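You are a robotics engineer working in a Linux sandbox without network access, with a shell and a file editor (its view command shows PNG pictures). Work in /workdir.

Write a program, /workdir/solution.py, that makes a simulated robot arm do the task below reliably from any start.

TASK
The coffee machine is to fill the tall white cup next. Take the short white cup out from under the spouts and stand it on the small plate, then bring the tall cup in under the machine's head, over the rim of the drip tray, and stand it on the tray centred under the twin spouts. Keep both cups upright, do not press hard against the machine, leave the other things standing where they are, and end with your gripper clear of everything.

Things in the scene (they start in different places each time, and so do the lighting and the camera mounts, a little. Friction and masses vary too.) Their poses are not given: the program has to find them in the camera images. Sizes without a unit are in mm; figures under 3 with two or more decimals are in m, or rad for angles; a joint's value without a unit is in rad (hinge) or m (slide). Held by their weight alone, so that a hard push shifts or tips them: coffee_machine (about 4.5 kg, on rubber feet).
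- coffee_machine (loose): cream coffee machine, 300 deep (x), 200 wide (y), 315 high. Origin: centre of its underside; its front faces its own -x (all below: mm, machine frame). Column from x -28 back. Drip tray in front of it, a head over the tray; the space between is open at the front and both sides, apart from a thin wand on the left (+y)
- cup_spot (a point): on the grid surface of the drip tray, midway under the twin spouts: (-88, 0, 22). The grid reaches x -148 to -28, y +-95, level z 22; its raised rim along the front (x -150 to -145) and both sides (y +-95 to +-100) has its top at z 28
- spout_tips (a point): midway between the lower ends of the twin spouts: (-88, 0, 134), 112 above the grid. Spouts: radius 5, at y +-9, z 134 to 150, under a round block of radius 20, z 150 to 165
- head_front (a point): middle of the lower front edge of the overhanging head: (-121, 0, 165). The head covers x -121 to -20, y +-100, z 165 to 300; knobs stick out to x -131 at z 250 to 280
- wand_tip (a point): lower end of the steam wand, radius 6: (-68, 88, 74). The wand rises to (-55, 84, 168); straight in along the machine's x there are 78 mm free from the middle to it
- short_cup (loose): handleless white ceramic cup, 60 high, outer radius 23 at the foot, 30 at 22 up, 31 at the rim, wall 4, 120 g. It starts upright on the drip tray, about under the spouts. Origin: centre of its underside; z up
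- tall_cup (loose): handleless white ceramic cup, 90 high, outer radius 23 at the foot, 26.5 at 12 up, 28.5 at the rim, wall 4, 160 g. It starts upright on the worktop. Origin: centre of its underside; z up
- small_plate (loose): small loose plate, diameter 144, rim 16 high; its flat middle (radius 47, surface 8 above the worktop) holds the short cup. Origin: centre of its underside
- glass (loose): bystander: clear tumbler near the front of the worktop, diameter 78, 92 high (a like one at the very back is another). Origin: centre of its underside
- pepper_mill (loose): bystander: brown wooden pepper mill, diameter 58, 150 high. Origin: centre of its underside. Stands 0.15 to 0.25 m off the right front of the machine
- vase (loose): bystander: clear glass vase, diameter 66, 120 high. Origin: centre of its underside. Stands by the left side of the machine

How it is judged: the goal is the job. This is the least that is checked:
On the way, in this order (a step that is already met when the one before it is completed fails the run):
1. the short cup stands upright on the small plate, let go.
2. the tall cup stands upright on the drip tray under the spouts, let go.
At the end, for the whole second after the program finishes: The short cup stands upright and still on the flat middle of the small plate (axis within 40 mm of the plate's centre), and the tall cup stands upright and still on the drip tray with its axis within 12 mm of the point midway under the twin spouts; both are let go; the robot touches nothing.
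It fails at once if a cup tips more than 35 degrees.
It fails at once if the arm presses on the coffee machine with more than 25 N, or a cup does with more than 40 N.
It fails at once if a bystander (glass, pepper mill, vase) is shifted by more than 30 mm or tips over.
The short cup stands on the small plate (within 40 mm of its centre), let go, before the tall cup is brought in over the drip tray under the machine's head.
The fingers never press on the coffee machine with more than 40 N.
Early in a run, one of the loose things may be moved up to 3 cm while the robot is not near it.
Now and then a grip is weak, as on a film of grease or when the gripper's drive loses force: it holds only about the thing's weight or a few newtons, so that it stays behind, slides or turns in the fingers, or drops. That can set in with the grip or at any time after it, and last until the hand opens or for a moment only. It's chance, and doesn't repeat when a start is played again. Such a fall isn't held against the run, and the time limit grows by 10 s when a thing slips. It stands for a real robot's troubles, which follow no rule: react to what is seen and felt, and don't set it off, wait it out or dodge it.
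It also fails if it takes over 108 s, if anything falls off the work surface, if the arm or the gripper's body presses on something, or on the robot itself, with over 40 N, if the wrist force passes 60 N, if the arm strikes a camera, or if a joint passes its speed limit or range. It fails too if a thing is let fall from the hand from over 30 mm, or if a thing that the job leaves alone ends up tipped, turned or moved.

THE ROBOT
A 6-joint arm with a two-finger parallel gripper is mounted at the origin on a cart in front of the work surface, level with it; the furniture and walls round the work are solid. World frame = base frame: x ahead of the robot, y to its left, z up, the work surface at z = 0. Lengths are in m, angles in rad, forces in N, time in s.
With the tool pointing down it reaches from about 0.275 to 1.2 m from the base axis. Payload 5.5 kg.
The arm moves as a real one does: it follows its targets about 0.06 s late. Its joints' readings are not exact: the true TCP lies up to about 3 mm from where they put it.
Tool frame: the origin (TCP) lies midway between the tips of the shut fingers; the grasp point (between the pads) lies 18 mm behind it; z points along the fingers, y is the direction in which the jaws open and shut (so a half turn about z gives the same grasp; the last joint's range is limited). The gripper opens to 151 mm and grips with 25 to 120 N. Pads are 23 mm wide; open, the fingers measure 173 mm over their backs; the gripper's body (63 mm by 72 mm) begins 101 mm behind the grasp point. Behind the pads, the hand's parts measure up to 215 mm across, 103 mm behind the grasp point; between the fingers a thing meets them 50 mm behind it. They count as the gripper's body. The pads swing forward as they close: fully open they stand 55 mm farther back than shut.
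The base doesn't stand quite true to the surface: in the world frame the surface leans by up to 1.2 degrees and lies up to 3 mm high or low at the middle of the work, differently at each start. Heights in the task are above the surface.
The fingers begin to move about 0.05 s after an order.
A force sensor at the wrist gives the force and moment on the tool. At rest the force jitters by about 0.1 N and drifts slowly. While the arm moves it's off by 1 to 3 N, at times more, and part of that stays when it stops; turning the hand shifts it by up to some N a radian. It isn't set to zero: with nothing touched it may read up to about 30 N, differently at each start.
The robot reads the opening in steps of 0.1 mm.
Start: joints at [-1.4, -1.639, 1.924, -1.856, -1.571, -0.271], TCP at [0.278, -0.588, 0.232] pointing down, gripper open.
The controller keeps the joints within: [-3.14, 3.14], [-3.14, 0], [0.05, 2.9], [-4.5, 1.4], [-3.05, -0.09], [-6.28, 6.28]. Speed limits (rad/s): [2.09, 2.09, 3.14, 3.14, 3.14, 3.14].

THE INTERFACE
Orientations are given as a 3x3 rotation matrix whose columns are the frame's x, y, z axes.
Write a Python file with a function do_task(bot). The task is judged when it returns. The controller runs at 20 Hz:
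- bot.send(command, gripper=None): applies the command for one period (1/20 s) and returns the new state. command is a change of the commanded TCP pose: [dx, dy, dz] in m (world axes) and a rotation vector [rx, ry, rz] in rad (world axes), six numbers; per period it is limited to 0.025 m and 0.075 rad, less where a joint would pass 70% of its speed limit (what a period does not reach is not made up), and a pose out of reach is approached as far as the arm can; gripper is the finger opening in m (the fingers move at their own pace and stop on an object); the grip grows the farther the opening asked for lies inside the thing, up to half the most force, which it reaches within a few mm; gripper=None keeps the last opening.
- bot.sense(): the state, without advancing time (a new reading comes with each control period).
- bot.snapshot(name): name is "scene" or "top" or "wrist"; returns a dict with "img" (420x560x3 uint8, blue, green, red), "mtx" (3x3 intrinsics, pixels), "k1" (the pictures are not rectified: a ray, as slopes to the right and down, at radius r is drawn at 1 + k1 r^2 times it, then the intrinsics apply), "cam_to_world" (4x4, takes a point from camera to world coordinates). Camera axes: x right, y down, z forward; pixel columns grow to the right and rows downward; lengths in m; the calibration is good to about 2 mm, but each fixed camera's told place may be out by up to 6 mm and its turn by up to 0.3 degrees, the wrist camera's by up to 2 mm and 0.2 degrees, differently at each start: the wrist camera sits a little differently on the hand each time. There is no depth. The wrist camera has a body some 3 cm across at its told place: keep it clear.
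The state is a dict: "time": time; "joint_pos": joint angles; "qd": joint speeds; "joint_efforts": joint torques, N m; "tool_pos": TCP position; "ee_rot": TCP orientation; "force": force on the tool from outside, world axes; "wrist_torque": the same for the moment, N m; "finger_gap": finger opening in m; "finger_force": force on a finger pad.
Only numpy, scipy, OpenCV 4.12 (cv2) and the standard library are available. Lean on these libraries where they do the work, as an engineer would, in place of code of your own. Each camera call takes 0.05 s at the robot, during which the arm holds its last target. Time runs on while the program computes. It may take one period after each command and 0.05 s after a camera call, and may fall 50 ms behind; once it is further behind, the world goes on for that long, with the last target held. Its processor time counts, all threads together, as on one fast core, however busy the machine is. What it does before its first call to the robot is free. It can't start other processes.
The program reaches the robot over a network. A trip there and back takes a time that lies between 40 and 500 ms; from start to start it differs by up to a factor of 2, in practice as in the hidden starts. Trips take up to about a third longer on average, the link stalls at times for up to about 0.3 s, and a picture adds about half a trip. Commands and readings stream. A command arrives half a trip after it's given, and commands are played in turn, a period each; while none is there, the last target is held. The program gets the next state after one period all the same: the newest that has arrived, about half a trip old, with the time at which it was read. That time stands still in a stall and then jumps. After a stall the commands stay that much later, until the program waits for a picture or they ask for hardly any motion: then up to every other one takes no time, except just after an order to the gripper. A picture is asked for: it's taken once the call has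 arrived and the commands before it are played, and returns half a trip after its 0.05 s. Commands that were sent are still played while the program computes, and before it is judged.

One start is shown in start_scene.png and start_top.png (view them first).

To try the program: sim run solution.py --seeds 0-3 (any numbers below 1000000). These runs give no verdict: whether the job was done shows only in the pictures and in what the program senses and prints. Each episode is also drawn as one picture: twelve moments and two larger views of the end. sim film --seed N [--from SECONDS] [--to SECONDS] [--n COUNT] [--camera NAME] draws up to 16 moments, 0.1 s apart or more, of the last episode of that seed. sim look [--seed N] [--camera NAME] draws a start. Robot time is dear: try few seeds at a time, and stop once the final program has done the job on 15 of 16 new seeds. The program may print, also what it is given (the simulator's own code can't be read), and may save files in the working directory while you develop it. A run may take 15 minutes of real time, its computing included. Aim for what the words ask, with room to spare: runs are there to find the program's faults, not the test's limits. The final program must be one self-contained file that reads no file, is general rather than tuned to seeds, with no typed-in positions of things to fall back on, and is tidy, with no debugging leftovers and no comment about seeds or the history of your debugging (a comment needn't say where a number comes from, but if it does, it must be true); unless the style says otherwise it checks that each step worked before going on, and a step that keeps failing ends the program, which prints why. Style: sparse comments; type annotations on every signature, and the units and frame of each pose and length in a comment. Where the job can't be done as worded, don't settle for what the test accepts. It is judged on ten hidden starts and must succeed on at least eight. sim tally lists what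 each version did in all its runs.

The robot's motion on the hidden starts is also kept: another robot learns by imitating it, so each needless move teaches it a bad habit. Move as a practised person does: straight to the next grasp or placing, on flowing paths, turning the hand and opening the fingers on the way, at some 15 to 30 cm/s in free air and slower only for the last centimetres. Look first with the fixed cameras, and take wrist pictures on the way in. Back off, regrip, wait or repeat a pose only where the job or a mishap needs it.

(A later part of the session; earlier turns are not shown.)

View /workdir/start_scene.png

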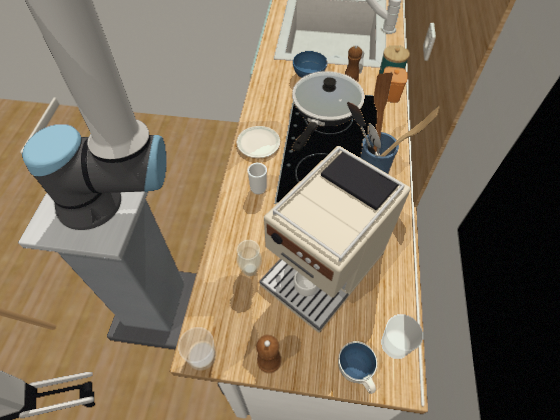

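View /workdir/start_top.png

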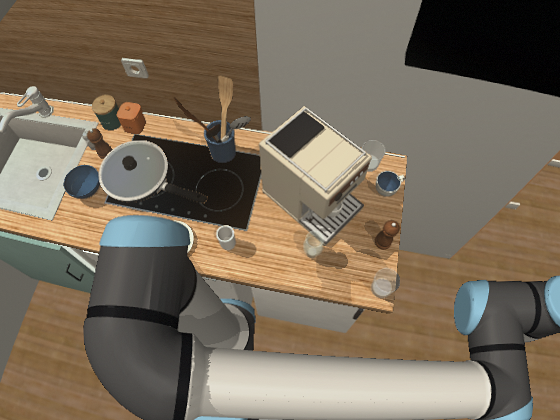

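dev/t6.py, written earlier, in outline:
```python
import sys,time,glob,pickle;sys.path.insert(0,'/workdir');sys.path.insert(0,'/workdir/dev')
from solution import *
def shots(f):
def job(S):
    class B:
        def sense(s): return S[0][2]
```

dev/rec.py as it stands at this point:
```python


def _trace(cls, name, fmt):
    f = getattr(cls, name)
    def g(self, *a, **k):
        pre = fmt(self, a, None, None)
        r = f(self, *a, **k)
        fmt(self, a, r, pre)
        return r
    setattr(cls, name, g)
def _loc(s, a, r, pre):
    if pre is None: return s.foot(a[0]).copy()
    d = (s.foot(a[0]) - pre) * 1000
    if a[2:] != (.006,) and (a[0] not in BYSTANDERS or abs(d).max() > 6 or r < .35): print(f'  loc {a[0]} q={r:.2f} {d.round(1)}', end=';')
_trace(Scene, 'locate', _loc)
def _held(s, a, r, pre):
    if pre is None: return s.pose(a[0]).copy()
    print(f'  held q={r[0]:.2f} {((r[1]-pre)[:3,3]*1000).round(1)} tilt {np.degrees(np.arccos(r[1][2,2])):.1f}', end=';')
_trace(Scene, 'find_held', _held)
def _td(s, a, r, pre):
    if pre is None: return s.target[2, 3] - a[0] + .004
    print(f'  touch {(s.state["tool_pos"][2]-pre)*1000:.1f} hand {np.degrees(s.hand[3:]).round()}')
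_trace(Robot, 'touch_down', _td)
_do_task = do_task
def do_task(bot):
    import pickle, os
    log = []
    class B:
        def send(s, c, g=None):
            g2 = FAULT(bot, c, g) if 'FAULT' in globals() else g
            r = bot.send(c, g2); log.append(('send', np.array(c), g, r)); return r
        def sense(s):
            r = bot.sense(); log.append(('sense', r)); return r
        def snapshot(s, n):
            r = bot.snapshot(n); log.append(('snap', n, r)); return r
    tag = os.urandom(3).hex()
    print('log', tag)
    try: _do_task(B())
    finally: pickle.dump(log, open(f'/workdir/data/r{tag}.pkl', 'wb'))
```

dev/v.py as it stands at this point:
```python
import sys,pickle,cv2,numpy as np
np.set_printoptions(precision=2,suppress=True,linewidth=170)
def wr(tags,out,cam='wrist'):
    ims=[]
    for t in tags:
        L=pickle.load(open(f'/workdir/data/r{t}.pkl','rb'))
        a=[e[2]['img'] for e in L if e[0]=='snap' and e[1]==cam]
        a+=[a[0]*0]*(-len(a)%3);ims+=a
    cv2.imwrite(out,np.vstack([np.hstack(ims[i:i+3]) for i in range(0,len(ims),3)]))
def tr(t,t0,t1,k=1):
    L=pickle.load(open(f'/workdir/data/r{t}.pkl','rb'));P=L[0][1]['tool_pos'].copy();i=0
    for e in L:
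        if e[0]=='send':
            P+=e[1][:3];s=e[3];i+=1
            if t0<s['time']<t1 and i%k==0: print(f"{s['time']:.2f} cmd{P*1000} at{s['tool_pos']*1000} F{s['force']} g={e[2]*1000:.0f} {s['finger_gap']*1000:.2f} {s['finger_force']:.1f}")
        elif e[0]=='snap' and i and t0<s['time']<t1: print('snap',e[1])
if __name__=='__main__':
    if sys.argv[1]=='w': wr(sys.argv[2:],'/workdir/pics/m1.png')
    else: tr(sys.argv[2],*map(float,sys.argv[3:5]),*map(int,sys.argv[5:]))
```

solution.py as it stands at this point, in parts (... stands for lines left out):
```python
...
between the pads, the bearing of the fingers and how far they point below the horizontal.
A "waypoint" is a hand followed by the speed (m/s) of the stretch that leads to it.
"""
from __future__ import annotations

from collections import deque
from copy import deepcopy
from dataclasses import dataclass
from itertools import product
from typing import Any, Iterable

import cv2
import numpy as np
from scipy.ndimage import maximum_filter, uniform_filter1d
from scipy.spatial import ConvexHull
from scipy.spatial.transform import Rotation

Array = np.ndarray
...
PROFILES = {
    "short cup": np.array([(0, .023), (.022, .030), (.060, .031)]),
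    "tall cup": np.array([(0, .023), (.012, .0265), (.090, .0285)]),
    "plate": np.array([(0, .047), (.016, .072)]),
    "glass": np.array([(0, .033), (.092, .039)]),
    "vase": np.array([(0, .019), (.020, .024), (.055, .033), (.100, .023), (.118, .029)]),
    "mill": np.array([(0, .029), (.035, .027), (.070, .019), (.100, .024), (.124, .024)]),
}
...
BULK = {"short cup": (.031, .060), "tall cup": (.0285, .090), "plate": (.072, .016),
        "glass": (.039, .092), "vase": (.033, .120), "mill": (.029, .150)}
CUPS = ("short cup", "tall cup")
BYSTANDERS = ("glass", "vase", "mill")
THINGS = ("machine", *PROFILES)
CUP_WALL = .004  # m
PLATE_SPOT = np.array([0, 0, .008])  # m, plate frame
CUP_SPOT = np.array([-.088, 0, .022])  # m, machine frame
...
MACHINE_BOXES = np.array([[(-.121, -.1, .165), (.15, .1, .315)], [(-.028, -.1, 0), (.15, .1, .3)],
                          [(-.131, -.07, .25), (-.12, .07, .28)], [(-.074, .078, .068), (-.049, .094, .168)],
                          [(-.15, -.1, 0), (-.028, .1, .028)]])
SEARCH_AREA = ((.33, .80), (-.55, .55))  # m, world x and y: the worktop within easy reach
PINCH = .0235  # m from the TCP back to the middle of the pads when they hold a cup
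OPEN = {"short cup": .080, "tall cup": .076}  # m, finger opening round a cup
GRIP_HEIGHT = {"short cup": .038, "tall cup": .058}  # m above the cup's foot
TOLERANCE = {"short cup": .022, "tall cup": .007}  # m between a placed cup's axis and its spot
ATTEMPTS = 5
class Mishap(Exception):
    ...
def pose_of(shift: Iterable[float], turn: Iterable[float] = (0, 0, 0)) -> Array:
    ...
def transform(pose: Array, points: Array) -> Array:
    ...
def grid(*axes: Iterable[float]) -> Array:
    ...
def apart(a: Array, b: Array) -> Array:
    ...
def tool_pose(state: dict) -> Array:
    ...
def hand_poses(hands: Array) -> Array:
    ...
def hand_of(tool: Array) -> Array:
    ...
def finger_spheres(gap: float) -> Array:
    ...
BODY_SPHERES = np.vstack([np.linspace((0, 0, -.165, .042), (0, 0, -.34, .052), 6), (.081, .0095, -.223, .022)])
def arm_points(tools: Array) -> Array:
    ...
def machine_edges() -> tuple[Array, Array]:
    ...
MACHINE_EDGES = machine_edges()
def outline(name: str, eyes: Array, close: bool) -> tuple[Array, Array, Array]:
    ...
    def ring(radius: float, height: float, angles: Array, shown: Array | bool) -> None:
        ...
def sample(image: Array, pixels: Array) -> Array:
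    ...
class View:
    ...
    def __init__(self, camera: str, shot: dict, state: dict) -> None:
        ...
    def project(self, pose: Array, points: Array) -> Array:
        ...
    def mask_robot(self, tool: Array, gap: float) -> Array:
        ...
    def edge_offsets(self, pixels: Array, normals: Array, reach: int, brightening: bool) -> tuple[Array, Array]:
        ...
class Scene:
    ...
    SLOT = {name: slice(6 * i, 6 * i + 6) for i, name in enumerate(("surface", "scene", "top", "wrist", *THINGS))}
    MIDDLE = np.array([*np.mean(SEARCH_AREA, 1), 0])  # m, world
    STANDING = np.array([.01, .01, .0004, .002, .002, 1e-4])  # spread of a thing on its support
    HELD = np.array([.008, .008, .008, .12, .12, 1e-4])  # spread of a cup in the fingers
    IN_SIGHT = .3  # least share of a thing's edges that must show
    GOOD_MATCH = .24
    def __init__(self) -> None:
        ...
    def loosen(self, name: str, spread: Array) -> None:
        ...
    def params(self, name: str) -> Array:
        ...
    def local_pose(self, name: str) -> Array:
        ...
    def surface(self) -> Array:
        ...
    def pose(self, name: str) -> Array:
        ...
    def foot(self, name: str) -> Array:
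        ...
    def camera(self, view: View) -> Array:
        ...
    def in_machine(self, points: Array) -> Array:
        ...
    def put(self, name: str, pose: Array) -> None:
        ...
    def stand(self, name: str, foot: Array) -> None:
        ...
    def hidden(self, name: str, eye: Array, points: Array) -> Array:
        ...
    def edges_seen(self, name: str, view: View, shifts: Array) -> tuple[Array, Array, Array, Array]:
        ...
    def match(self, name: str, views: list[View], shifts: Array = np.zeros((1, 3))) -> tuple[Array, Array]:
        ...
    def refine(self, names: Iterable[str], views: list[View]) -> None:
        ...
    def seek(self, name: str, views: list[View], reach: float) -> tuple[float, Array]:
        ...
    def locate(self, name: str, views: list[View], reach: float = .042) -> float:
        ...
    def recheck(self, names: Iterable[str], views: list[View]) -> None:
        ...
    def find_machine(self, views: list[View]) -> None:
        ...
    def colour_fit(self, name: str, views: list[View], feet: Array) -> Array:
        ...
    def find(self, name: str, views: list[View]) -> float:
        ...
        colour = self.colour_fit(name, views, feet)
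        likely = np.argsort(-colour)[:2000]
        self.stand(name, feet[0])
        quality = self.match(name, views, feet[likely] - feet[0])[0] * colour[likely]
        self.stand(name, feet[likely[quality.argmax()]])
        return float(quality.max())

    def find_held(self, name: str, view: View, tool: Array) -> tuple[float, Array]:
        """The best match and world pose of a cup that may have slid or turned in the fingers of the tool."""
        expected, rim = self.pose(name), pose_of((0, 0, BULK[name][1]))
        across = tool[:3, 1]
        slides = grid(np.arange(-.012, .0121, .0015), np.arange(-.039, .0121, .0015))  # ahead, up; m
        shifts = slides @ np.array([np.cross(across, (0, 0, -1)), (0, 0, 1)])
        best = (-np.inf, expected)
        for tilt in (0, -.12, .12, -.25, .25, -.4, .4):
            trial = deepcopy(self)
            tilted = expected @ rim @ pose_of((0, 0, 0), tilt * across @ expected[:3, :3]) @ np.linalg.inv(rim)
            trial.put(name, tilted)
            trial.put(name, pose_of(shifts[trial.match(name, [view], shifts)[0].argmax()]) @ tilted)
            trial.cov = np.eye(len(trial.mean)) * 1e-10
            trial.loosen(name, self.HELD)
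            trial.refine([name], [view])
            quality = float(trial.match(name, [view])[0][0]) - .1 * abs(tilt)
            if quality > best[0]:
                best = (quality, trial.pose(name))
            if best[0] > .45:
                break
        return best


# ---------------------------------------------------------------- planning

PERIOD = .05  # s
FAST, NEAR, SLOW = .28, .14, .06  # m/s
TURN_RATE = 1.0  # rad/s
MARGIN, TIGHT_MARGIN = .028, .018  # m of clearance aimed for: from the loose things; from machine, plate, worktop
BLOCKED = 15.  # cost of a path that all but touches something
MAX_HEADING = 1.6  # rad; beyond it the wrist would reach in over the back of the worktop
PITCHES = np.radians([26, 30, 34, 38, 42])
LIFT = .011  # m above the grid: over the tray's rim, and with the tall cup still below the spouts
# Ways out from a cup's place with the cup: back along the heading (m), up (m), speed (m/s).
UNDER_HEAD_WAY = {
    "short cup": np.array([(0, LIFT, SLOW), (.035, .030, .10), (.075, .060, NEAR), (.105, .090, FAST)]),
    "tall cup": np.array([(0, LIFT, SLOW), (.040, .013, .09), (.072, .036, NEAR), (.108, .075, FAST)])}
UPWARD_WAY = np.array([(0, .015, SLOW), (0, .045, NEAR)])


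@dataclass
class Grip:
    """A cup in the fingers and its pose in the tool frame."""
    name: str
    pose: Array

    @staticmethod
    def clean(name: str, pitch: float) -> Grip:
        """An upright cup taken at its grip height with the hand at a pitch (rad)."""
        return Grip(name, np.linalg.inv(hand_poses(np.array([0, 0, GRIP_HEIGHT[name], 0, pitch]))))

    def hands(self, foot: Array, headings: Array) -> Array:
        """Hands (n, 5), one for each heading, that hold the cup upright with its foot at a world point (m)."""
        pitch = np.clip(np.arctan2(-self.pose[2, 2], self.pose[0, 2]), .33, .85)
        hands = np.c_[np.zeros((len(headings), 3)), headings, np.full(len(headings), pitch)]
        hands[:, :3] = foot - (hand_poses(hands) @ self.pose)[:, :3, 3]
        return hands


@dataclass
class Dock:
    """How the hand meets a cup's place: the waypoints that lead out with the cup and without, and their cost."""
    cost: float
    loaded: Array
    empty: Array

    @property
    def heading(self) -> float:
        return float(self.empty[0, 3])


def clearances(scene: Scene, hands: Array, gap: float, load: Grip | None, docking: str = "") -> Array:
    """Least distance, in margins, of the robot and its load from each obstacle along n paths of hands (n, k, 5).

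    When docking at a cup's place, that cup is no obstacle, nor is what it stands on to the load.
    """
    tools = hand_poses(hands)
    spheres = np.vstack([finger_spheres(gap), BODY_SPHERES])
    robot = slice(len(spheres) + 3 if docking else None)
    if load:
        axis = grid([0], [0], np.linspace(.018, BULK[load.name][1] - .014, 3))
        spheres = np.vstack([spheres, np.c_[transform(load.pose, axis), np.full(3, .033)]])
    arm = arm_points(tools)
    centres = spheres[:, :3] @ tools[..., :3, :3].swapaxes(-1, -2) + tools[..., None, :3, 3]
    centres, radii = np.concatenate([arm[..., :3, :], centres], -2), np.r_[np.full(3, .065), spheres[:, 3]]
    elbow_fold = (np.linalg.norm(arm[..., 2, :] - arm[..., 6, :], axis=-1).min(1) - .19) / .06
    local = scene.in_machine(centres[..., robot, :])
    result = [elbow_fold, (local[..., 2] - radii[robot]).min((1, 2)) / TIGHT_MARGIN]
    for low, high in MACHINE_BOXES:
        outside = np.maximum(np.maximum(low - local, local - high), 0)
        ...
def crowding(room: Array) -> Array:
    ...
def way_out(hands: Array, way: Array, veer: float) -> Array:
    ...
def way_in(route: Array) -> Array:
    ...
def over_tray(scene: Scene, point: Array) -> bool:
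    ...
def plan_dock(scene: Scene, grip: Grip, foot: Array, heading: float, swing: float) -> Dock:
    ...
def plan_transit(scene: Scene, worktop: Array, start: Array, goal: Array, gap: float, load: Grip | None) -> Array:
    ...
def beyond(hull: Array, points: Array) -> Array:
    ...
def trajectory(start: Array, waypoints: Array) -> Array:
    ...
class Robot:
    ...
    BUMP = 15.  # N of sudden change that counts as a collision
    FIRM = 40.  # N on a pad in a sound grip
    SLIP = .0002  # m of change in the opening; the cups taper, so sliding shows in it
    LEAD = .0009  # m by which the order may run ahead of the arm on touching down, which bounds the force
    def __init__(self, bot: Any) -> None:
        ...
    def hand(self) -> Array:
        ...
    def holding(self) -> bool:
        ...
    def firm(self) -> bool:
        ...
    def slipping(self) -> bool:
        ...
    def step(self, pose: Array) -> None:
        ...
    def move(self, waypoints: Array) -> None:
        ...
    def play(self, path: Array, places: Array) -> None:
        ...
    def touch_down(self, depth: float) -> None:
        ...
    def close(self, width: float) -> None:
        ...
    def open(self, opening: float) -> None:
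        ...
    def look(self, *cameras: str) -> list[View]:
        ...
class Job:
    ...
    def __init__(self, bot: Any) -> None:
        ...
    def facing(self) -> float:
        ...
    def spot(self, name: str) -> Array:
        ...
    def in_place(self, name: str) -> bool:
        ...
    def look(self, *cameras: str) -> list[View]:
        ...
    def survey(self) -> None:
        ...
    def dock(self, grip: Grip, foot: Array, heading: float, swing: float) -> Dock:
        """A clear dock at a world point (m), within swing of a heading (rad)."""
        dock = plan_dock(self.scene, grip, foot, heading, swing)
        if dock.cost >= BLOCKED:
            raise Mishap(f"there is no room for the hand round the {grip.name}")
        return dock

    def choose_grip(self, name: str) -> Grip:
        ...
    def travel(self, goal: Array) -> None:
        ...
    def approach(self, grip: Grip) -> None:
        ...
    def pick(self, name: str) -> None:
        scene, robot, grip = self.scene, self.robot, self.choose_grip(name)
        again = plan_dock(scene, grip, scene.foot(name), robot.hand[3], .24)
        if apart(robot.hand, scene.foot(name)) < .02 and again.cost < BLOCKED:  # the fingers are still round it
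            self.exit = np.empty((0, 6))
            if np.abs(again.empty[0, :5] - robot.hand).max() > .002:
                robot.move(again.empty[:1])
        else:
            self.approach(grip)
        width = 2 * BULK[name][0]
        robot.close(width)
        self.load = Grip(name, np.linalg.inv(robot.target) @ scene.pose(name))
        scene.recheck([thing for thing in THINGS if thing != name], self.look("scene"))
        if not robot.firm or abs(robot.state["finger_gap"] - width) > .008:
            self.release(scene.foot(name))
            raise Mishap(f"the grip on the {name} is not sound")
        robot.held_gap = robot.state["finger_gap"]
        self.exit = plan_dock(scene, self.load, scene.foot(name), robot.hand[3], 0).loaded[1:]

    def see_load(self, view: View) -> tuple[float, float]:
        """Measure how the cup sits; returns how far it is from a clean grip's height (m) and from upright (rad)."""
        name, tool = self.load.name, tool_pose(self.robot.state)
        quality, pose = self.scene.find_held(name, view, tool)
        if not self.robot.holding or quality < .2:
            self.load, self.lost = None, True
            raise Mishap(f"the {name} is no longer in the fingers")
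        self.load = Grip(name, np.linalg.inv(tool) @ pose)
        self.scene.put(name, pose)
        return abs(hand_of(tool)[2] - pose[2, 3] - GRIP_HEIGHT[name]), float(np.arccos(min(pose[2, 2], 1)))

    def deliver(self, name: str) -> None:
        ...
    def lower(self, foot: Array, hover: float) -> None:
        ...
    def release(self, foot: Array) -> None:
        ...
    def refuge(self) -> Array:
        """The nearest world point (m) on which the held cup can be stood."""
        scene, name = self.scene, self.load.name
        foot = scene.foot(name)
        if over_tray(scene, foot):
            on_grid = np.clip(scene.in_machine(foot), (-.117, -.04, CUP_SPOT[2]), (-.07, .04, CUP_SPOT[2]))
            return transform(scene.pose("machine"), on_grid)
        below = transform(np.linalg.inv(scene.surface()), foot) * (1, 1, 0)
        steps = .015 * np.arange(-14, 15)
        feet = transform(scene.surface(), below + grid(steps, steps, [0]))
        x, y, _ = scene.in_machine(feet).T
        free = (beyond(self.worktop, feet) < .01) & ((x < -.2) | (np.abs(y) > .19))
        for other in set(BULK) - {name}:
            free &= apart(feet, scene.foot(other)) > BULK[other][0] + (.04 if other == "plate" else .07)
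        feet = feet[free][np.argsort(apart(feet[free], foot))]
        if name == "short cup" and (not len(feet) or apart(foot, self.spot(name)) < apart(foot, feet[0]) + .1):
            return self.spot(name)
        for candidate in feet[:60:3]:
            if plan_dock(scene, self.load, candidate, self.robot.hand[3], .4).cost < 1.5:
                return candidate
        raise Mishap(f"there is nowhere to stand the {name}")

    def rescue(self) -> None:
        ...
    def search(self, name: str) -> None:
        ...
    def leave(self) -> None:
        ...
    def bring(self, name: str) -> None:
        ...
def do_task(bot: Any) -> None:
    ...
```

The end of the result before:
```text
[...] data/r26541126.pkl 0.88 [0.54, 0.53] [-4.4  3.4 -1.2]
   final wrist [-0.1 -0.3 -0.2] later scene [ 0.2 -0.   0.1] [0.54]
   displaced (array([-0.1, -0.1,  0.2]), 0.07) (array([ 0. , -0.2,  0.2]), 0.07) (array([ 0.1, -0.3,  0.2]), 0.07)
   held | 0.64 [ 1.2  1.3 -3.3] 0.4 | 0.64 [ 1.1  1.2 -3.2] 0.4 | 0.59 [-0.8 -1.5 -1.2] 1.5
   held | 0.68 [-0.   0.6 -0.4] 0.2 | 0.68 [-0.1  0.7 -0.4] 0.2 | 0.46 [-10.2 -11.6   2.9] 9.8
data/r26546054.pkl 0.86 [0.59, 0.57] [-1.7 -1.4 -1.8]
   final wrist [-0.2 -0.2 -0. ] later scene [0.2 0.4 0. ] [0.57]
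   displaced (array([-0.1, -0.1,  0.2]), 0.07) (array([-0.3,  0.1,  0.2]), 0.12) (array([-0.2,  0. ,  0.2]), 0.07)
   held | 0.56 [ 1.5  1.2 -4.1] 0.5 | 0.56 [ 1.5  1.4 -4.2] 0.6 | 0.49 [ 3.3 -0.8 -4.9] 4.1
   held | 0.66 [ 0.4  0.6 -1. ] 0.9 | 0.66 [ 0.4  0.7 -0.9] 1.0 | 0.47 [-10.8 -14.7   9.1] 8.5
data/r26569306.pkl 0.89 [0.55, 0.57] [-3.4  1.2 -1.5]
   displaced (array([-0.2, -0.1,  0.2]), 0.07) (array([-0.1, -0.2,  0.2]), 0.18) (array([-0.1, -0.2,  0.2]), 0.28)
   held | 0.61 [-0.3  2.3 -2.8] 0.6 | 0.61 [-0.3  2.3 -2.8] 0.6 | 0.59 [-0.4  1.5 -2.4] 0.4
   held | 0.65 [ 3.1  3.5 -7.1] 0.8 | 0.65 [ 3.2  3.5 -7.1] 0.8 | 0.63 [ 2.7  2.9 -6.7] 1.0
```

```bash
cd /workdir; sed -i 's/for tilt in (0, -.12, .12, -.25, .25, -.4, .4):/for tilt in (0, -.09, .09, -.18, .18, -.28, .28, -.4, .4):/; s/if best\[0\] > .45:/if best[0] > .56:/' solution.py; cat solution.py dev/rec.py > dev/cur.py; OMP_NUM_THREADS=1 python3 dev/t6.py | grep held | cut -d'|' -f2,4; sim run dev/cur.py --seeds 12-19 2>&1 | tee dev/out2.txt | grep -v drawn | cut -c1-330
```

```text
 0.51 [  6.   14.3 -12.2] 9.0 | 0.48 [  6.5  15.6 -13.2] 9.9
 0.57 [-0.2  0.1 -2.1] 0.4 | 0.55 [-0.6 -0.2 -1.9] 0.6
 0.62 [-0.3  2.5 -2.7] 0.5 | 0.57 [-4.6 -6.3  3.5] 3.5
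 0.66 [ 0.   2.2 -1.8] 0.6 | 0.65 [-1.4  0.7 -0.8] 0.8
 0.58 [-0.2  1.8 -4.1] 0.4 | 0.57 [-0.2  1.9 -4.2] 0.4
 0.67 [0.7 1.8 1.7] 2.2 | 0.63 [-1.8 -0.4  3.4] 3.3
 0.59 [ 1.9  1.3 -3.3] 0.5 | 0.56 [ 1.4 -0.  -2.4] 0.8
 0.66 [ 1.2 -0.1 -0.5] 1.0 | 0.61 [-0.6 -1.4  0.5] 0.9
 0.64 [ 1.1  0.2 -3.3] 0.8 | 0.62 [ 1.1  0.2 -3.3] 0.8
 0.67 [ 0.4  0.6 -0.6] 0.7 | 0.64 [-1.4 -1.1  0.5] 1.0
 0.62 [ 0.3  1.4 -2.4] 0.4 | 0.60 [ 0.2  1.4 -2.4] 0.4
 0.67 [ 0.2  0.3 -0. ] 0.5 | 0.65 [0.1 0.2 0. ] 0.6
 0.64 [ 1.2  1.3 -3.3] 0.4 | 0.62 [ 1.1  1.2 -3.2] 0.4
 0.68 [-0.   0.6 -0.4] 0.2 | 0.63 [-2.5 -2.8  1.8] 1.5
 0.56 [ 1.5  1.2 -4.1] 0.5 | 0.54 [ 1.5  1.2 -4.1] 0.5
 0.66 [ 0.4  0.6 -1. ] 0.9 | 0.59 [-6.2 -5.5  4.6] 3.1
 0.61 [-0.3  2.3 -2.8] 0.6 | 0.59 [-0.3  2.3 -2.8] 0.5
 0.65 [ 3.1  3.5 -7.1] 0.8 | 0.63 [ 1.3  2.  -5.9] 1.5
seed 12: ran (33.76 s, 1.96 s of it while the program computed)
  peaks (forces smoothed over 0.04 s; joint_speed as a share of its limit): {'wrist_N': 11.26, 'joint_speed': 0.55}
  printed:
    log 01a072
      loc machine q=0.46 [-2.8 -1.6  2.6];  loc machine q=0.56 [-1.5  1.1  1.4];  loc short cup q=0.62 [-11.3  -2.4  -0.8];  loc plate q=0.68 [20.2  8.6  0.2];At 7.5 s: the cup is slipping.
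      held q=0.62 [ 1.   1.4 -2.1] tilt 2.7;  touch -1.0 hand [46. 35.]
      loc short cup q=0.65 [-0.1 -1.  -0.6];  held q=0.60 [ 1.   1.  -0.8] tilt 0.6;  touch -0.7 hand [74. 34.]
      loc short cup q=0.63 [ 0.3 -1.  -0.6];  loc tall cup q=0.73 [ 1.6 -0.9 -0.6];  held q=0.67 [ 1.4 -0.  -0.2] tilt 0.8;  touch -0.6 hand [37. 26.]
      loc tall cup q=0.62 [-0.3 -1.1 -0.1];  loc tall cup q=0.57 [-0.   0.2 -0.2];Done. As seen: short cup 1.1 mm from the plate's centre, tall cup 1.3 mm from the spot.
seed 13: ran (28.72 s, 1.88 s of it while the program computed)
  peaks (forces smoothed over 0.04 s; joint_speed as a share of its limit): {'wrist_N': 11.49, 'joint_speed': 0.54}
  printed:
    log b2c148
      loc machine q=0.41 [-3.6 -1.4 -0.9];  loc machine q=0.59 [-1.8  0.8 -0.9];  loc short cup q=0.48 [-10.3   1.   -0.2];  loc tall cup q=0.62 [ 14.5 -20.1  -0.2];  held q=0.55 [ 1.2  0.9 -1.3] tilt 0.8;  touch -0.5 hand [71. 38.]
      loc short cup q=0.52 [ 0.2 -0.9 -0.3];  loc tall cup q=0.74 [ 2.5 -0.1 -0.7];  held q=0.68 [ 1.1  0.  -0.8] tilt 0.9;  touch -1.4 hand [39. 26.]
      loc tall cup q=0.38 [-1.1 -1.6 -0.4];  loc tall cup q=0.40 [ 1.   0.1 -0.1];Done. As seen: short cup 1.0 mm from the plate's centre, tall cup 1.8 mm from the spot.
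seed 14: ran (30.44 s, 1.75 s of it while the program computed)
  peaks (forces smoothed over 0.04 s; joint_speed as a share of its limit): {'wrist_N': 12.57, 'joint_speed': 0.5}
  printed:
    log ee8635
      loc machine q=0.43 [ 4.4 -5.3  2. ];  loc machine q=0.53 [ 0.4 -4.5 -1. ];  loc short cup q=0.54 [ 6.5 -7.5 -0.1];  loc tall cup q=0.62 [-14.7   4.9  -0.2];  held q=0.58 [ 0.7  0.2 -0.5] tilt 0.7;  touch -1.5 hand [68. 42.]
      loc short cup q=0.58 [ 0.1 -1.  -1. ];  loc tall cup q=0.71 [ 1.1  0.4 -0.7];  held q=0.67 [1.5 1.4 0.4] tilt 2.6;  touch -1.2 hand [36. 23.]
      loc tall cup q=0.52 [-0.2 -1.  -0.5];  loc tall cup q=0.51 [ 0.1  0.3 -0.1];Done. As seen: short cup 1.6 mm from the plate's centre, tall cup 1.2 mm from the spot.
seed 15: ran (14.97 s, 1.71 s of it while the program computed)
  peaks (forces smoothed over 0.04 s; joint_speed as a share of its limit): {'wrist_N': 8.14, 'joint_speed': 0.52}
  printed:
    log 3fb1e0
      loc machine q=0.50 [ 2.2  4.9 -1.4];  loc machine q=0.60 [-2.2  2.6 -1.4];  loc short cup q=0.58 [ 3.8 -5.3 -0.3];  loc plate q=0.66 [-12.7 -23.7  -0.2];  held q=0.52 [-2.1 -5.   9.9] tilt 9.6;At 11.8 s: there is no room for the hand round the short cup.
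      held q=0.56 [-0.7  2.3 -2.7] tilt 9.1;At 12.5 s: there is no room for the hand round the short cup.
      held q=0.56 [-0.2  0.4 -0.3] tilt 9.0;At 12.8 s: there is no room for the hand round the short cup.
      held q=0.57 [-0.   0.1 -0.1] tilt 9.0;At 13.2 s: there is no room for the hand round the short cup.
      held q=0.61 [ 2.2  5.1 -5. ] tilt 6.0;At 13.4 s: there is no room for the hand round the short cup.
    Giving up after 5 attempts, for the reason above.
seed 16: ran (31.57 s, 1.61 s of it while the program computed)
  peaks (forces smoothed over 0.04 s; joint_speed as a share of its limit): {'wrist_N': 17.39, 'joint_speed': 0.39}
  printed:
    log d99b18
      loc machine q=0.43 [0.5 2.4 0.2];  loc machine q=0.55 [-3.8 -0.8  1.4];  loc short cup q=0.38 [ 1.4 -9.1 -0.4];  loc plate q=0.67 [ 1.8 29.9 -0.2];  held q=0.65 [ 2.1  3.7 -3.2] tilt 0.3;  touch -1.6 hand [62. 26.]
      loc short cup q=0.62 [-0.4 -2.1 -1.2];  loc tall cup q=0.73 [-0.9 -2.8 -0.6];  loc tall cup q=0.72 [1.3 6.6 0.2];At 19.6 s: the grip on the tall cup is not sound.
      held q=0.67 [ 0.4  0.4 -0.1] tilt 0.1;  touch -1.1 hand [40. 30.]
      loc tall cup q=0.38 [-1.2 -1.9 -0.6];  loc tall cup q=0.39 [ 0.  -0.4 -0.2];Done. As seen: short cup 2.9 mm from the plate's centre, tall cup 2.7 mm from the spot.
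seed 17: ran (29.94 s, 1.57 s of it while the program computed)
  peaks (forces smoothed over 0.04 s; joint_speed as a share of its limit): {'wrist_N': 9.92, 'joint_speed': 0.51}
  printed:
    log 482871
      loc machine q=0.50 [-2.   1.9 -0.9];  loc machine q=0.61 [0.3 0.3 0.9];  loc short cup q=0.53 [-0.2 -4.7 -0.4];  held q=0.56 [ 0.1  1.6 -1.9] tilt 0.6;  touch 1.1 hand [72. 43.]
      loc short cup q=0.53 [-0.1 -0.5  0.5];  loc tall cup q=0.70 [16.6 16.6 -0.3];  held q=0.67 [ 0.8  1.8 -1. ] tilt 0.5;  touch -0.3 hand [44. 27.]
      loc tall cup q=0.46 [ 0.1 -0.5 -0.5];  loc tall cup q=0.47 [ 0.2 -0.2 -0.1];Done. As seen: short cup 0.4 mm from the plate's centre, tall cup 1.1 mm from the spot.
seed 18: ran (31.14 s, 1.79 s of it while the program computed)
  peaks (forces smoothed over 0.04 s; joint_speed as a share of its limit): {'wrist_N': 12.31, 'joint_speed': 0.39}
  printed:
    log ef17df
      loc machine q=0.43 [-1.2  2.4  0.7];  loc machine q=0.56 [-2.4 -1.6  1.4];  loc short cup q=0.46 [ 3.1 -1.4 -0.5];At 8.8 s: the cup is slipping.
      held q=0.59 [ 4.7  2.7 -3.6] tilt 5.2;  held q=0.56 [-1.6 -0.7  2.4] tilt 0.1;  touch 0.0 hand [78. 37.]
      loc short cup q=0.56 [ 0.3 -0.9 -0.1];  loc tall cup q=0.70 [18.1 -2.2 -0.4];  held q=0.67 [ 2.1  0.5 -1. ] tilt 0.6;  touch -0.7 hand [46. 27.]
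      loc tall cup q=0.39 [-0.  -1.1 -0.3];  loc tall cup q=0.42 [ 0.5  0.1 -0.1];Done. As seen: short cup 0.8 mm from the plate's centre, tall cup 1.3 mm from the spot.
seed 19: ran (30.79 s, 1.72 s of it while the program computed)
  peaks (forces smoothed over 0.04 s; joint_speed as a share of its limit): {'wrist_N': 17.32, 'joint_speed': 0.36}
  printed:
    log d06319
      loc machine q=0.40 [2.  2.1 0.3];  loc machine q=0.62 [ 2.1  0.2 -0.1];  loc short cup q=0.49 [ 2.5  1.4 -0.4];At 9.7 s: the cup is slipping.
      held q=0.59 [ 0.9  1.9 -2.6] tilt 0.9;  held q=0.61 [-0.6  2.9 -1.6] tilt 1.1;  touch -1.2 hand [67. 27.]
      loc short cup q=0.58 [-0.2 -1.7 -0.9];  loc tall cup q=0.67 [-27.9   0.3  -1.3];  loc tall cup q=0.72 [-0.6  1.3 -0.3];At 21.0 s: the grip on the tall cup is not sound.
      held q=0.66 [ 0.4  0.3 -0.4] tilt 0.2;  touch -1.2 hand [44. 27.]
      loc tall cup q=0.42 [ 0.  -1.2 -0.7];  loc tall cup q=0.43 [ 0.3  0.3 -0.2];Done. As seen: short cup 2.2 mm from the plate's centre, tall cup 1.2 mm from the spot.
8 run
```

```bash
cd /workdir; cat > dev/t7.py <<'E'
from t6 import *
def draw(sc,v,img,names,f=3):
    im=cv2.resize(img,None,fx=f,fy=f,interpolation=cv2.INTER_CUBIC)
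    for n in names:
        _,px,_,sh=sc.edges_seen(n,v,np.zeros((1,3)))
        for p in px[0][sh[0]]: cv2.circle(im,tuple(np.round((p+.5)*f-.5).astype(int).tolist()),1,(0,0,255),-1)
    return im
if __name__=='__main__':
  ims=[]
  for tag,k in(('3fb1e0',1),('26294617',2),('ef17df',1),('26541126',2)):
    S=shots(f'data/r{tag}.pkl');sc=job(S).scene;W=[s for s in S if s[0]=='wrist'];v=View(*W[k]);tool=tool_pose(W[k][2]);n='short cup'
    g=Grip.clean(n,hand_of(tool)[4]);sc.put(n,tool@g.pose);sc.known.remove('tall cup')
    t=deepcopy(sc);t.cov=np.eye(len(t.mean))*1e-10;t.loosen(n,t.HELD);t.refine([n],[v]);print(t.match(n,[v])[0].round(2).tolist(),np.degrees(t.params(n)[3:5]))
    q,p=sc.find_held(n,v,tool);print(tag,q,(p-sc.pose(n))[:3,3]*1e3,np.degrees(np.arccos(p[2,2])),np.degrees(hand_of(tool)[3:]));sc.put(n,p)
    ims.append(np.vstack([draw(s,v,W[k][1]['img'],[n])[480:1000,570:1020] for s in(t,sc)]))
  cv2.imwrite('pics/m1.png',np.hstack(ims))
E
OMP_NUM_THREADS=1 python3 dev/t7.py
python3 - <<'E'
import pickle
for t in '3fb1e0 01a072 d99b18 ef17df d06319'.split():
    L=pickle.load(open(f'/workdir/data/r{t}.pkl','rb'));p=None;print(t)
    for e in L:
        if e[0]=='snap': continue
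        s=e[-1];k=(round(s['finger_gap']*1e4),round(s['finger_force']/8))
        if k!=p and s['finger_gap']<.063: print(f"({s['time']:.2f} z{s['tool_pos'][2]*1e3:.0f} {s['finger_gap']*1e3:.2f} {s['finger_force']:.0f}N)",end=' ')
        p=k
    print()
E
```

View /workdir/pics/m1.png

```text
[0.23] [ 2.  -0.8]
3fb1e0 0.5135574651063998 [-2.4 -5.5  9.7] 9.890225357786829 [68.4 42.6]
[0.49] [-1.3  0.5]
26294617 0.5015480325531223 [ 2.8  5.5 -8.4] 2.9275101536223738 [69.4 42.5]
[0.26] [-1.5 -2.2]
ef17df 0.5966979278703975 [ 4.1  2.9 -3.8] 4.858500143714282 [50.6 42.6]
[0.64] [0.2 0.1]
26541126 0.6377020672753648 [ 0.5  1.7 -3.7] 0.43995074743355844 [56.2 25.9]
3fb1e0
(6.51 z39 59.62 62N) (7.05 z39 57.65 68N) 
01a072
(6.81 z51 59.28 23N) (7.18 z51 58.23 58N) (7.32 z51 59.51 10N) (7.79 z52 58.00 68N) (8.88 z52 58.00 68N) (10.38 z50 59.28 19N) (10.72 z51 58.35 63N) (11.12 z51 58.23 63N) (18.23 z29 60.90 0N) (24.46 z50 57.77 1N) (24.52 z50 54.17 62N) (30.07 z73 55.68 19N) 
d99b18
(6.60 z54 58.93 64N) (14.28 z37 61.60 3N) (18.38 z43 62.99 0N) (18.44 z43 54.40 44N) (18.79 z43 53.94 4N) (18.83 z43 54.06 3N) (19.08 z43 55.45 0N) (20.60 z43 53.82 12N) (20.95 z43 52.66 63N) (28.14 z69 57.65 0N) 
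ef17df
(6.88 z47 60.09 61N) (7.23 z48 59.97 63N) (8.66 z105 57.54 68N) (15.51 z31 62.52 0N) (21.71 z45 62.99 0N) (21.76 z45 55.33 23N) (22.11 z46 53.94 62N) (27.36 z71 56.61 2N) 
d06319
(6.92 z48 59.86 63N) (9.49 z176 61.13 27N) (9.55 z172 61.83 9N) (9.57 z170 61.94 8N) (9.99 z144 59.28 68N) (14.38 z37 59.28 68N) (14.58 z37 59.97 48N) (19.97 z41 60.32 0N) (20.01 z41 54.52 50N) (20.36 z41 53.59 13N) (20.60 z41 54.17 2N) (20.66 z41 62.64 0N) (21.48 z41 56.38 0N) (21.82 z41 52.78 62N) (22.12 z41 52.66 62N) (27.17 z68 55.33 0N)
```

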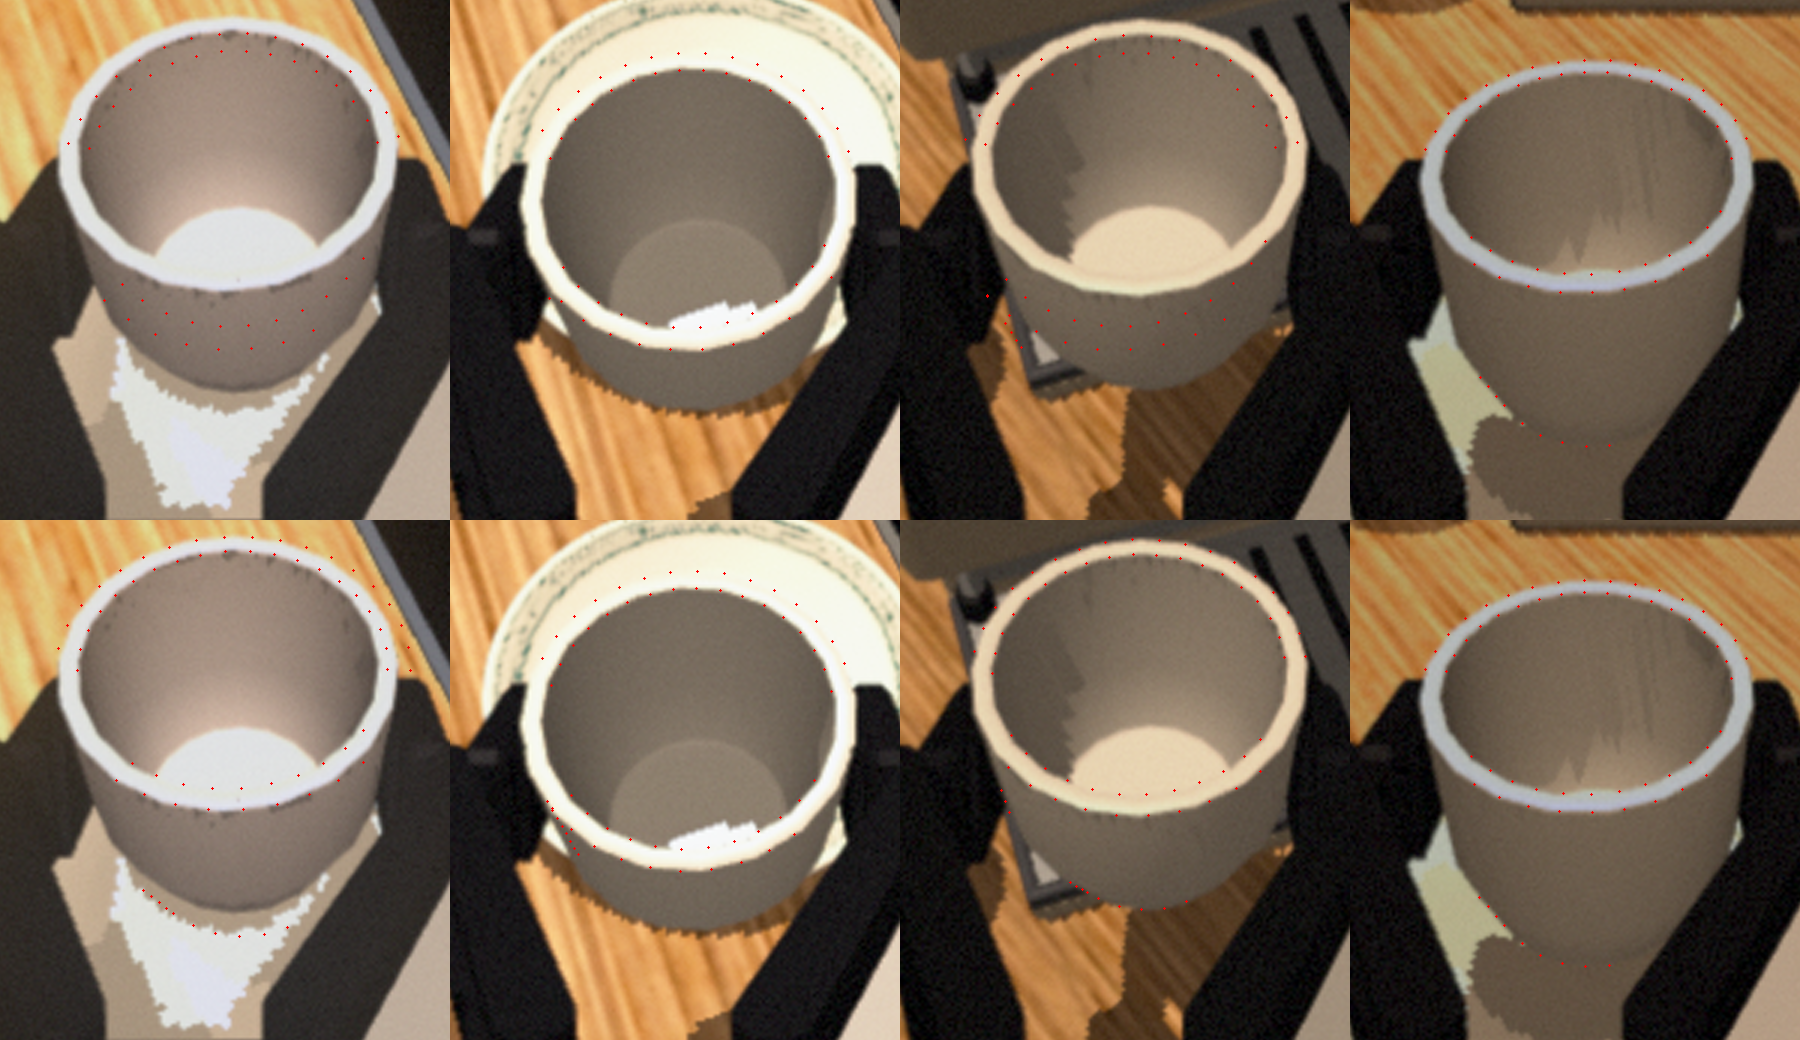

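```bash
cd /workdir; python3 - <<'E'
s=open('solution.py').read()
a=s.index("    def find_held");b=s.index("# ---------------------------------------------------------------- planning")
s=s[:a]+'''    def fit_held(self, name: str, view: View, pose: Array, tilts: Array, shifts: Array) -> tuple[float, Array]:
        """The best match and world pose of a held cup, tried from a world pose with turns about its rim.

        The turns are rotation vectors (rad) and the shifts tried with each are in m, all in world axes.
        """
        trial, rim, starts = deepcopy(self), transform(pose, np.array([0, 0, BULK[name][1]])), []
        for tilt in tilts:
            tilted = pose_of(rim, tilt) @ pose_of(-rim) @ pose
            trial.put(name, tilted)
            quality = trial.match(name, [view], shifts)[0]
            starts.append((quality.max(), pose_of(shifts[quality.argmax()]) @ tilted))
        fits = []
        for _, start in sorted(starts, key=itemgetter(0))[-3:]:
            trial.put(name, start)
            trial.cov = np.eye(len(trial.mean)) * 1e-10
            trial.loosen(name, self.HELD)
            trial.refine([name], [view])
            fits.append((float(trial.match(name, [view])[0][0]), trial.pose(name)))
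        return max(fits, key=itemgetter(0))

    def find_held(self, name: str, view: View, tool: Array) -> tuple[float, Array]:
        """The best match and world pose of a cup that may have slid or turned in the fingers of the tool."""
        across, up, expected = tool[:3, 1], np.array([0, 0, 1]), self.pose(name)
        best = self.fit_held(name, view, expected, np.zeros((1, 3)), grid(*[.001 * np.arange(-3, 4)] * 3))
        if best[0] > .58:
            return best
        slides = .0015 * grid(np.arange(-8, 9), np.arange(-26, 9)) @ np.array([np.cross(up, across), up])
        rough = self.fit_held(name, view, expected, np.outer((-.2, 0, .2), across), slides)
        best = max(best, rough, key=itemgetter(0))
        sight = transform(best[1], np.array([0, 0, BULK[name][1]])) - view.told[:3, 3]
        sight /= np.linalg.norm(sight)
        slides = grid(.002 * np.arange(-5, 6), .0007 * np.arange(-4, 5)) @ np.array([sight, np.cross(sight, across)])
        fine = self.fit_held(name, view, best[1], np.outer(.04 * np.arange(-6, 7), across), slides)
        return max(best, fine, key=itemgetter(0))


'''+s[b:]
s=s.replace("from itertools import product\n","from itertools import product\nfrom operator import itemgetter\n").replace("import dataclass\n","import dataclass, replace\n")
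a=s.index('@dataclass\nclass Grip');b=s.index("@dataclass\nclass Dock")
s=s[:a]+'''@dataclass
class Grip:
    """A cup in the fingers, its pose in the tool frame, and the pitch (rad) at which the hand carries it."""
    name: str
    pose: Array
    pitch: float

    @staticmethod
    def clean(name: str, pitch: float) -> Grip:
        """An upright cup taken at its grip height with the hand at a pitch (rad)."""
        return Grip(name, np.linalg.inv(hand_poses(np.array([0, 0, GRIP_HEIGHT[name], 0, pitch]))), pitch)

    @property
    def lean(self) -> float:
        """The change of pitch (rad) that would bring the cup upright."""
        return float(np.arctan2(-self.pose[2, 2], self.pose[0, 2]) - self.pitch)

    def hands(self, foot: Array, headings: Array) -> Array:
        """Hands (n, 5), one for each heading, with which the cup just stands on a world point (m)."""
        hands = np.c_[np.zeros((len(headings), 3)), headings, np.full(len(headings), self.pitch)]
        hands[:, :3] = foot - (hand_poses(hands) @ self.pose)[:, :3, 3]
        hands[:, 2] += PROFILES[self.name][0, 1] * abs(np.sin(self.lean))
        return hands


'''+s[b:]
s=s.replace('''        dock = plan_dock(self.scene, grip, foot, heading, swing)
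        if dock.cost >= BLOCKED:
            raise Mishap(f"there is no room for the hand round the {grip.name}")
        return dock
''','''        options = []
        for share in (1, .5, 0) if abs(grip.lean) > .03 else (1,):  # of a slipped cup's lean that is taken out
            levelled = replace(grip, pitch=grip.pitch + share * grip.lean)
            dock = plan_dock(self.scene, levelled, foot, heading, swing)
            options.append((dock.cost + 8 * abs(levelled.lean), dock))
        cost, dock = min(options, key=itemgetter(0))
        if cost >= BLOCKED:
            raise Mishap(f"there is no room for the hand round the {grip.name}")
        return dock
''')
s=s.replace("Grip(name, np.linalg.inv(robot.target) @ scene.pose(name))","Grip(name, np.linalg.inv(robot.target) @ scene.pose(name), robot.hand[4])")
s=s.replace("Grip(name, np.linalg.inv(tool) @ pose)","Grip(name, np.linalg.inv(tool) @ pose, self.robot.hand[4])")
s=s.replace('''        if name == "short cup" and (not len(feet) or apart(foot, self.spot(name)) < apart(foot, feet[0]) + .1):
            return self.spot(name)
        for candidate in feet[:60:3]:
            if plan_dock(scene, self.load, candidate, self.robot.hand[3], .4).cost < 1.5:
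''','''        candidates = list(feet[:60:3])
        if name == "short cup" and (not len(feet) or apart(foot, self.spot(name)) < apart(foot, feet[0]) + .1):
            candidates.insert(0, self.spot(name))
        for candidate in candidates:
            if plan_dock(scene, self.load, candidate, self.robot.hand[3], .4).cost < 2:
''')
open('solution.py','w').write(s)
E
cat solution.py dev/rec.py > dev/cur.py; OMP_NUM_THREADS=1 python3 dev/t7.py; time OMP_NUM_THREADS=1 python3 dev/t6.py | grep held
```

View /workdir/pics/m1.png

```text
[0.23] [ 2.  -0.8]
3fb1e0 0.608775658230832 [-1.3  2.6  1.5] 6.1645192579442085 [68.4 42.6]
[0.49] [-1.3  0.5]
26294617 0.5246391864080016 [  5.2  12.2 -12.5] 7.632322996580696 [69.4 42.5]
[0.26] [-1.5 -2.2]
ef17df 0.6004448027304911 [ 4.1  2.4 -3.5] 5.026353002653755 [50.6 42.6]
[0.64] [0.2 0.1]
26541126 0.6375348501224595 [ 0.4  1.7 -3.6] 0.4457475491291907 [56.2 25.9]
   held | 0.53 [  6.1  14.7 -12.5] 9.2 | 0.52 [  6.1  14.5 -12.4] 9.1 | 0.53 [  6.1  15.3 -12.8] 9.7
   held | 0.57 [-1.4 -0.6 -1.4] 0.9 | 0.57 [-1.3 -0.6 -1.5] 0.9 | 0.57 [-1.3 -0.5 -1.5] 0.9
   held | 0.62 [-0.2  2.4 -2.7] 0.4 | 0.62 [-1.9 -0.7 -0.6] 1.5 | 0.62 [-1.9 -0.7 -0.6] 1.5
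   held | 0.66 [-0.   2.3 -1.8] 0.7 | 0.66 [-0.   2.2 -1.8] 0.6 | 0.66 [-0.1  2.2 -1.8] 0.7
   held | 0.58 [-0.2  1.8 -4.1] 0.4 | 0.59 [-0.2  2.7 -4.7] 0.9 | 0.59 [-0.1  2.6 -4.6] 0.9
   held | 0.67 [0.6 1.6 1.8] 2.3 | 0.67 [0.8 1.8 1.7] 2.2 | 0.67 [0.8 1.9 1.6] 2.2
   held | 0.59 [ 2.   1.2 -3.3] 0.5 | 0.59 [ 2.   1.3 -3.3] 0.5 | 0.59 [ 2.   1.4 -3.4] 0.5
   held | 0.67 [ 1.2 -0.1 -0.5] 1.0 | 0.67 [ 1.3  0.1 -0.6] 1.0 | 0.67 [ 1.3  0.1 -0.5] 1.0
   held | 0.64 [ 1.1  0.2 -3.3] 0.8 | 0.64 [ 1.1  0.2 -3.3] 0.8 | 0.64 [ 1.1  0.3 -3.4] 0.8
   held | 0.67 [ 0.4  0.6 -0.6] 0.7 | 0.67 [ 0.2  0.2 -0.4] 0.6 | 0.67 [ 0.2  0.2 -0.4] 0.6
   held | 0.62 [ 0.3  1.4 -2.4] 0.4 | 0.62 [ 0.3  1.4 -2.5] 0.4 | 0.62 [ 0.2  1.4 -2.4] 0.4
   held | 0.67 [ 0.2  0.3 -0.1] 0.5 | 0.67 [ 0.3  0.5 -0.2] 0.5 | 0.67 [ 0.4  0.6 -0.2] 0.4
   held | 0.64 [ 1.1  1.2 -3.2] 0.4 | 0.64 [ 1.2  1.4 -3.4] 0.5 | 0.64 [ 1.2  1.3 -3.3] 0.4
   held | 0.68 [-0.1  0.7 -0.4] 0.2 | 0.68 [-0.   0.8 -0.5] 0.3 | 0.68 [-0.   0.6 -0.4] 0.2
   held | 0.56 [ 1.5  1.1 -4.1] 0.5 | 0.56 [ 1.5  1.1 -4. ] 0.5 | 0.56 [ 1.5  1.4 -4.2] 0.6
   held | 0.67 [ 0.4  0.8 -1. ] 1.0 | 0.67 [ 0.4  0.9 -1.1] 1.0 | 0.67 [ 0.4  0.9 -1.1] 1.0
   held | 0.61 [-0.3  2.4 -2.8] 0.6 | 0.61 [-0.3  2.5 -2.9] 0.6 | 0.61 [-0.3  2.5 -2.9] 0.6
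   held | 0.64 [ 2.9  3.3 -7. ] 0.9 | 0.65 [ 3.7  4.  -7.5] 0.6 | 0.65 [ 3.6  4.  -7.4] 0.6

real	0m24.465s
user	0m23.470s
sys	0m0.968s
```

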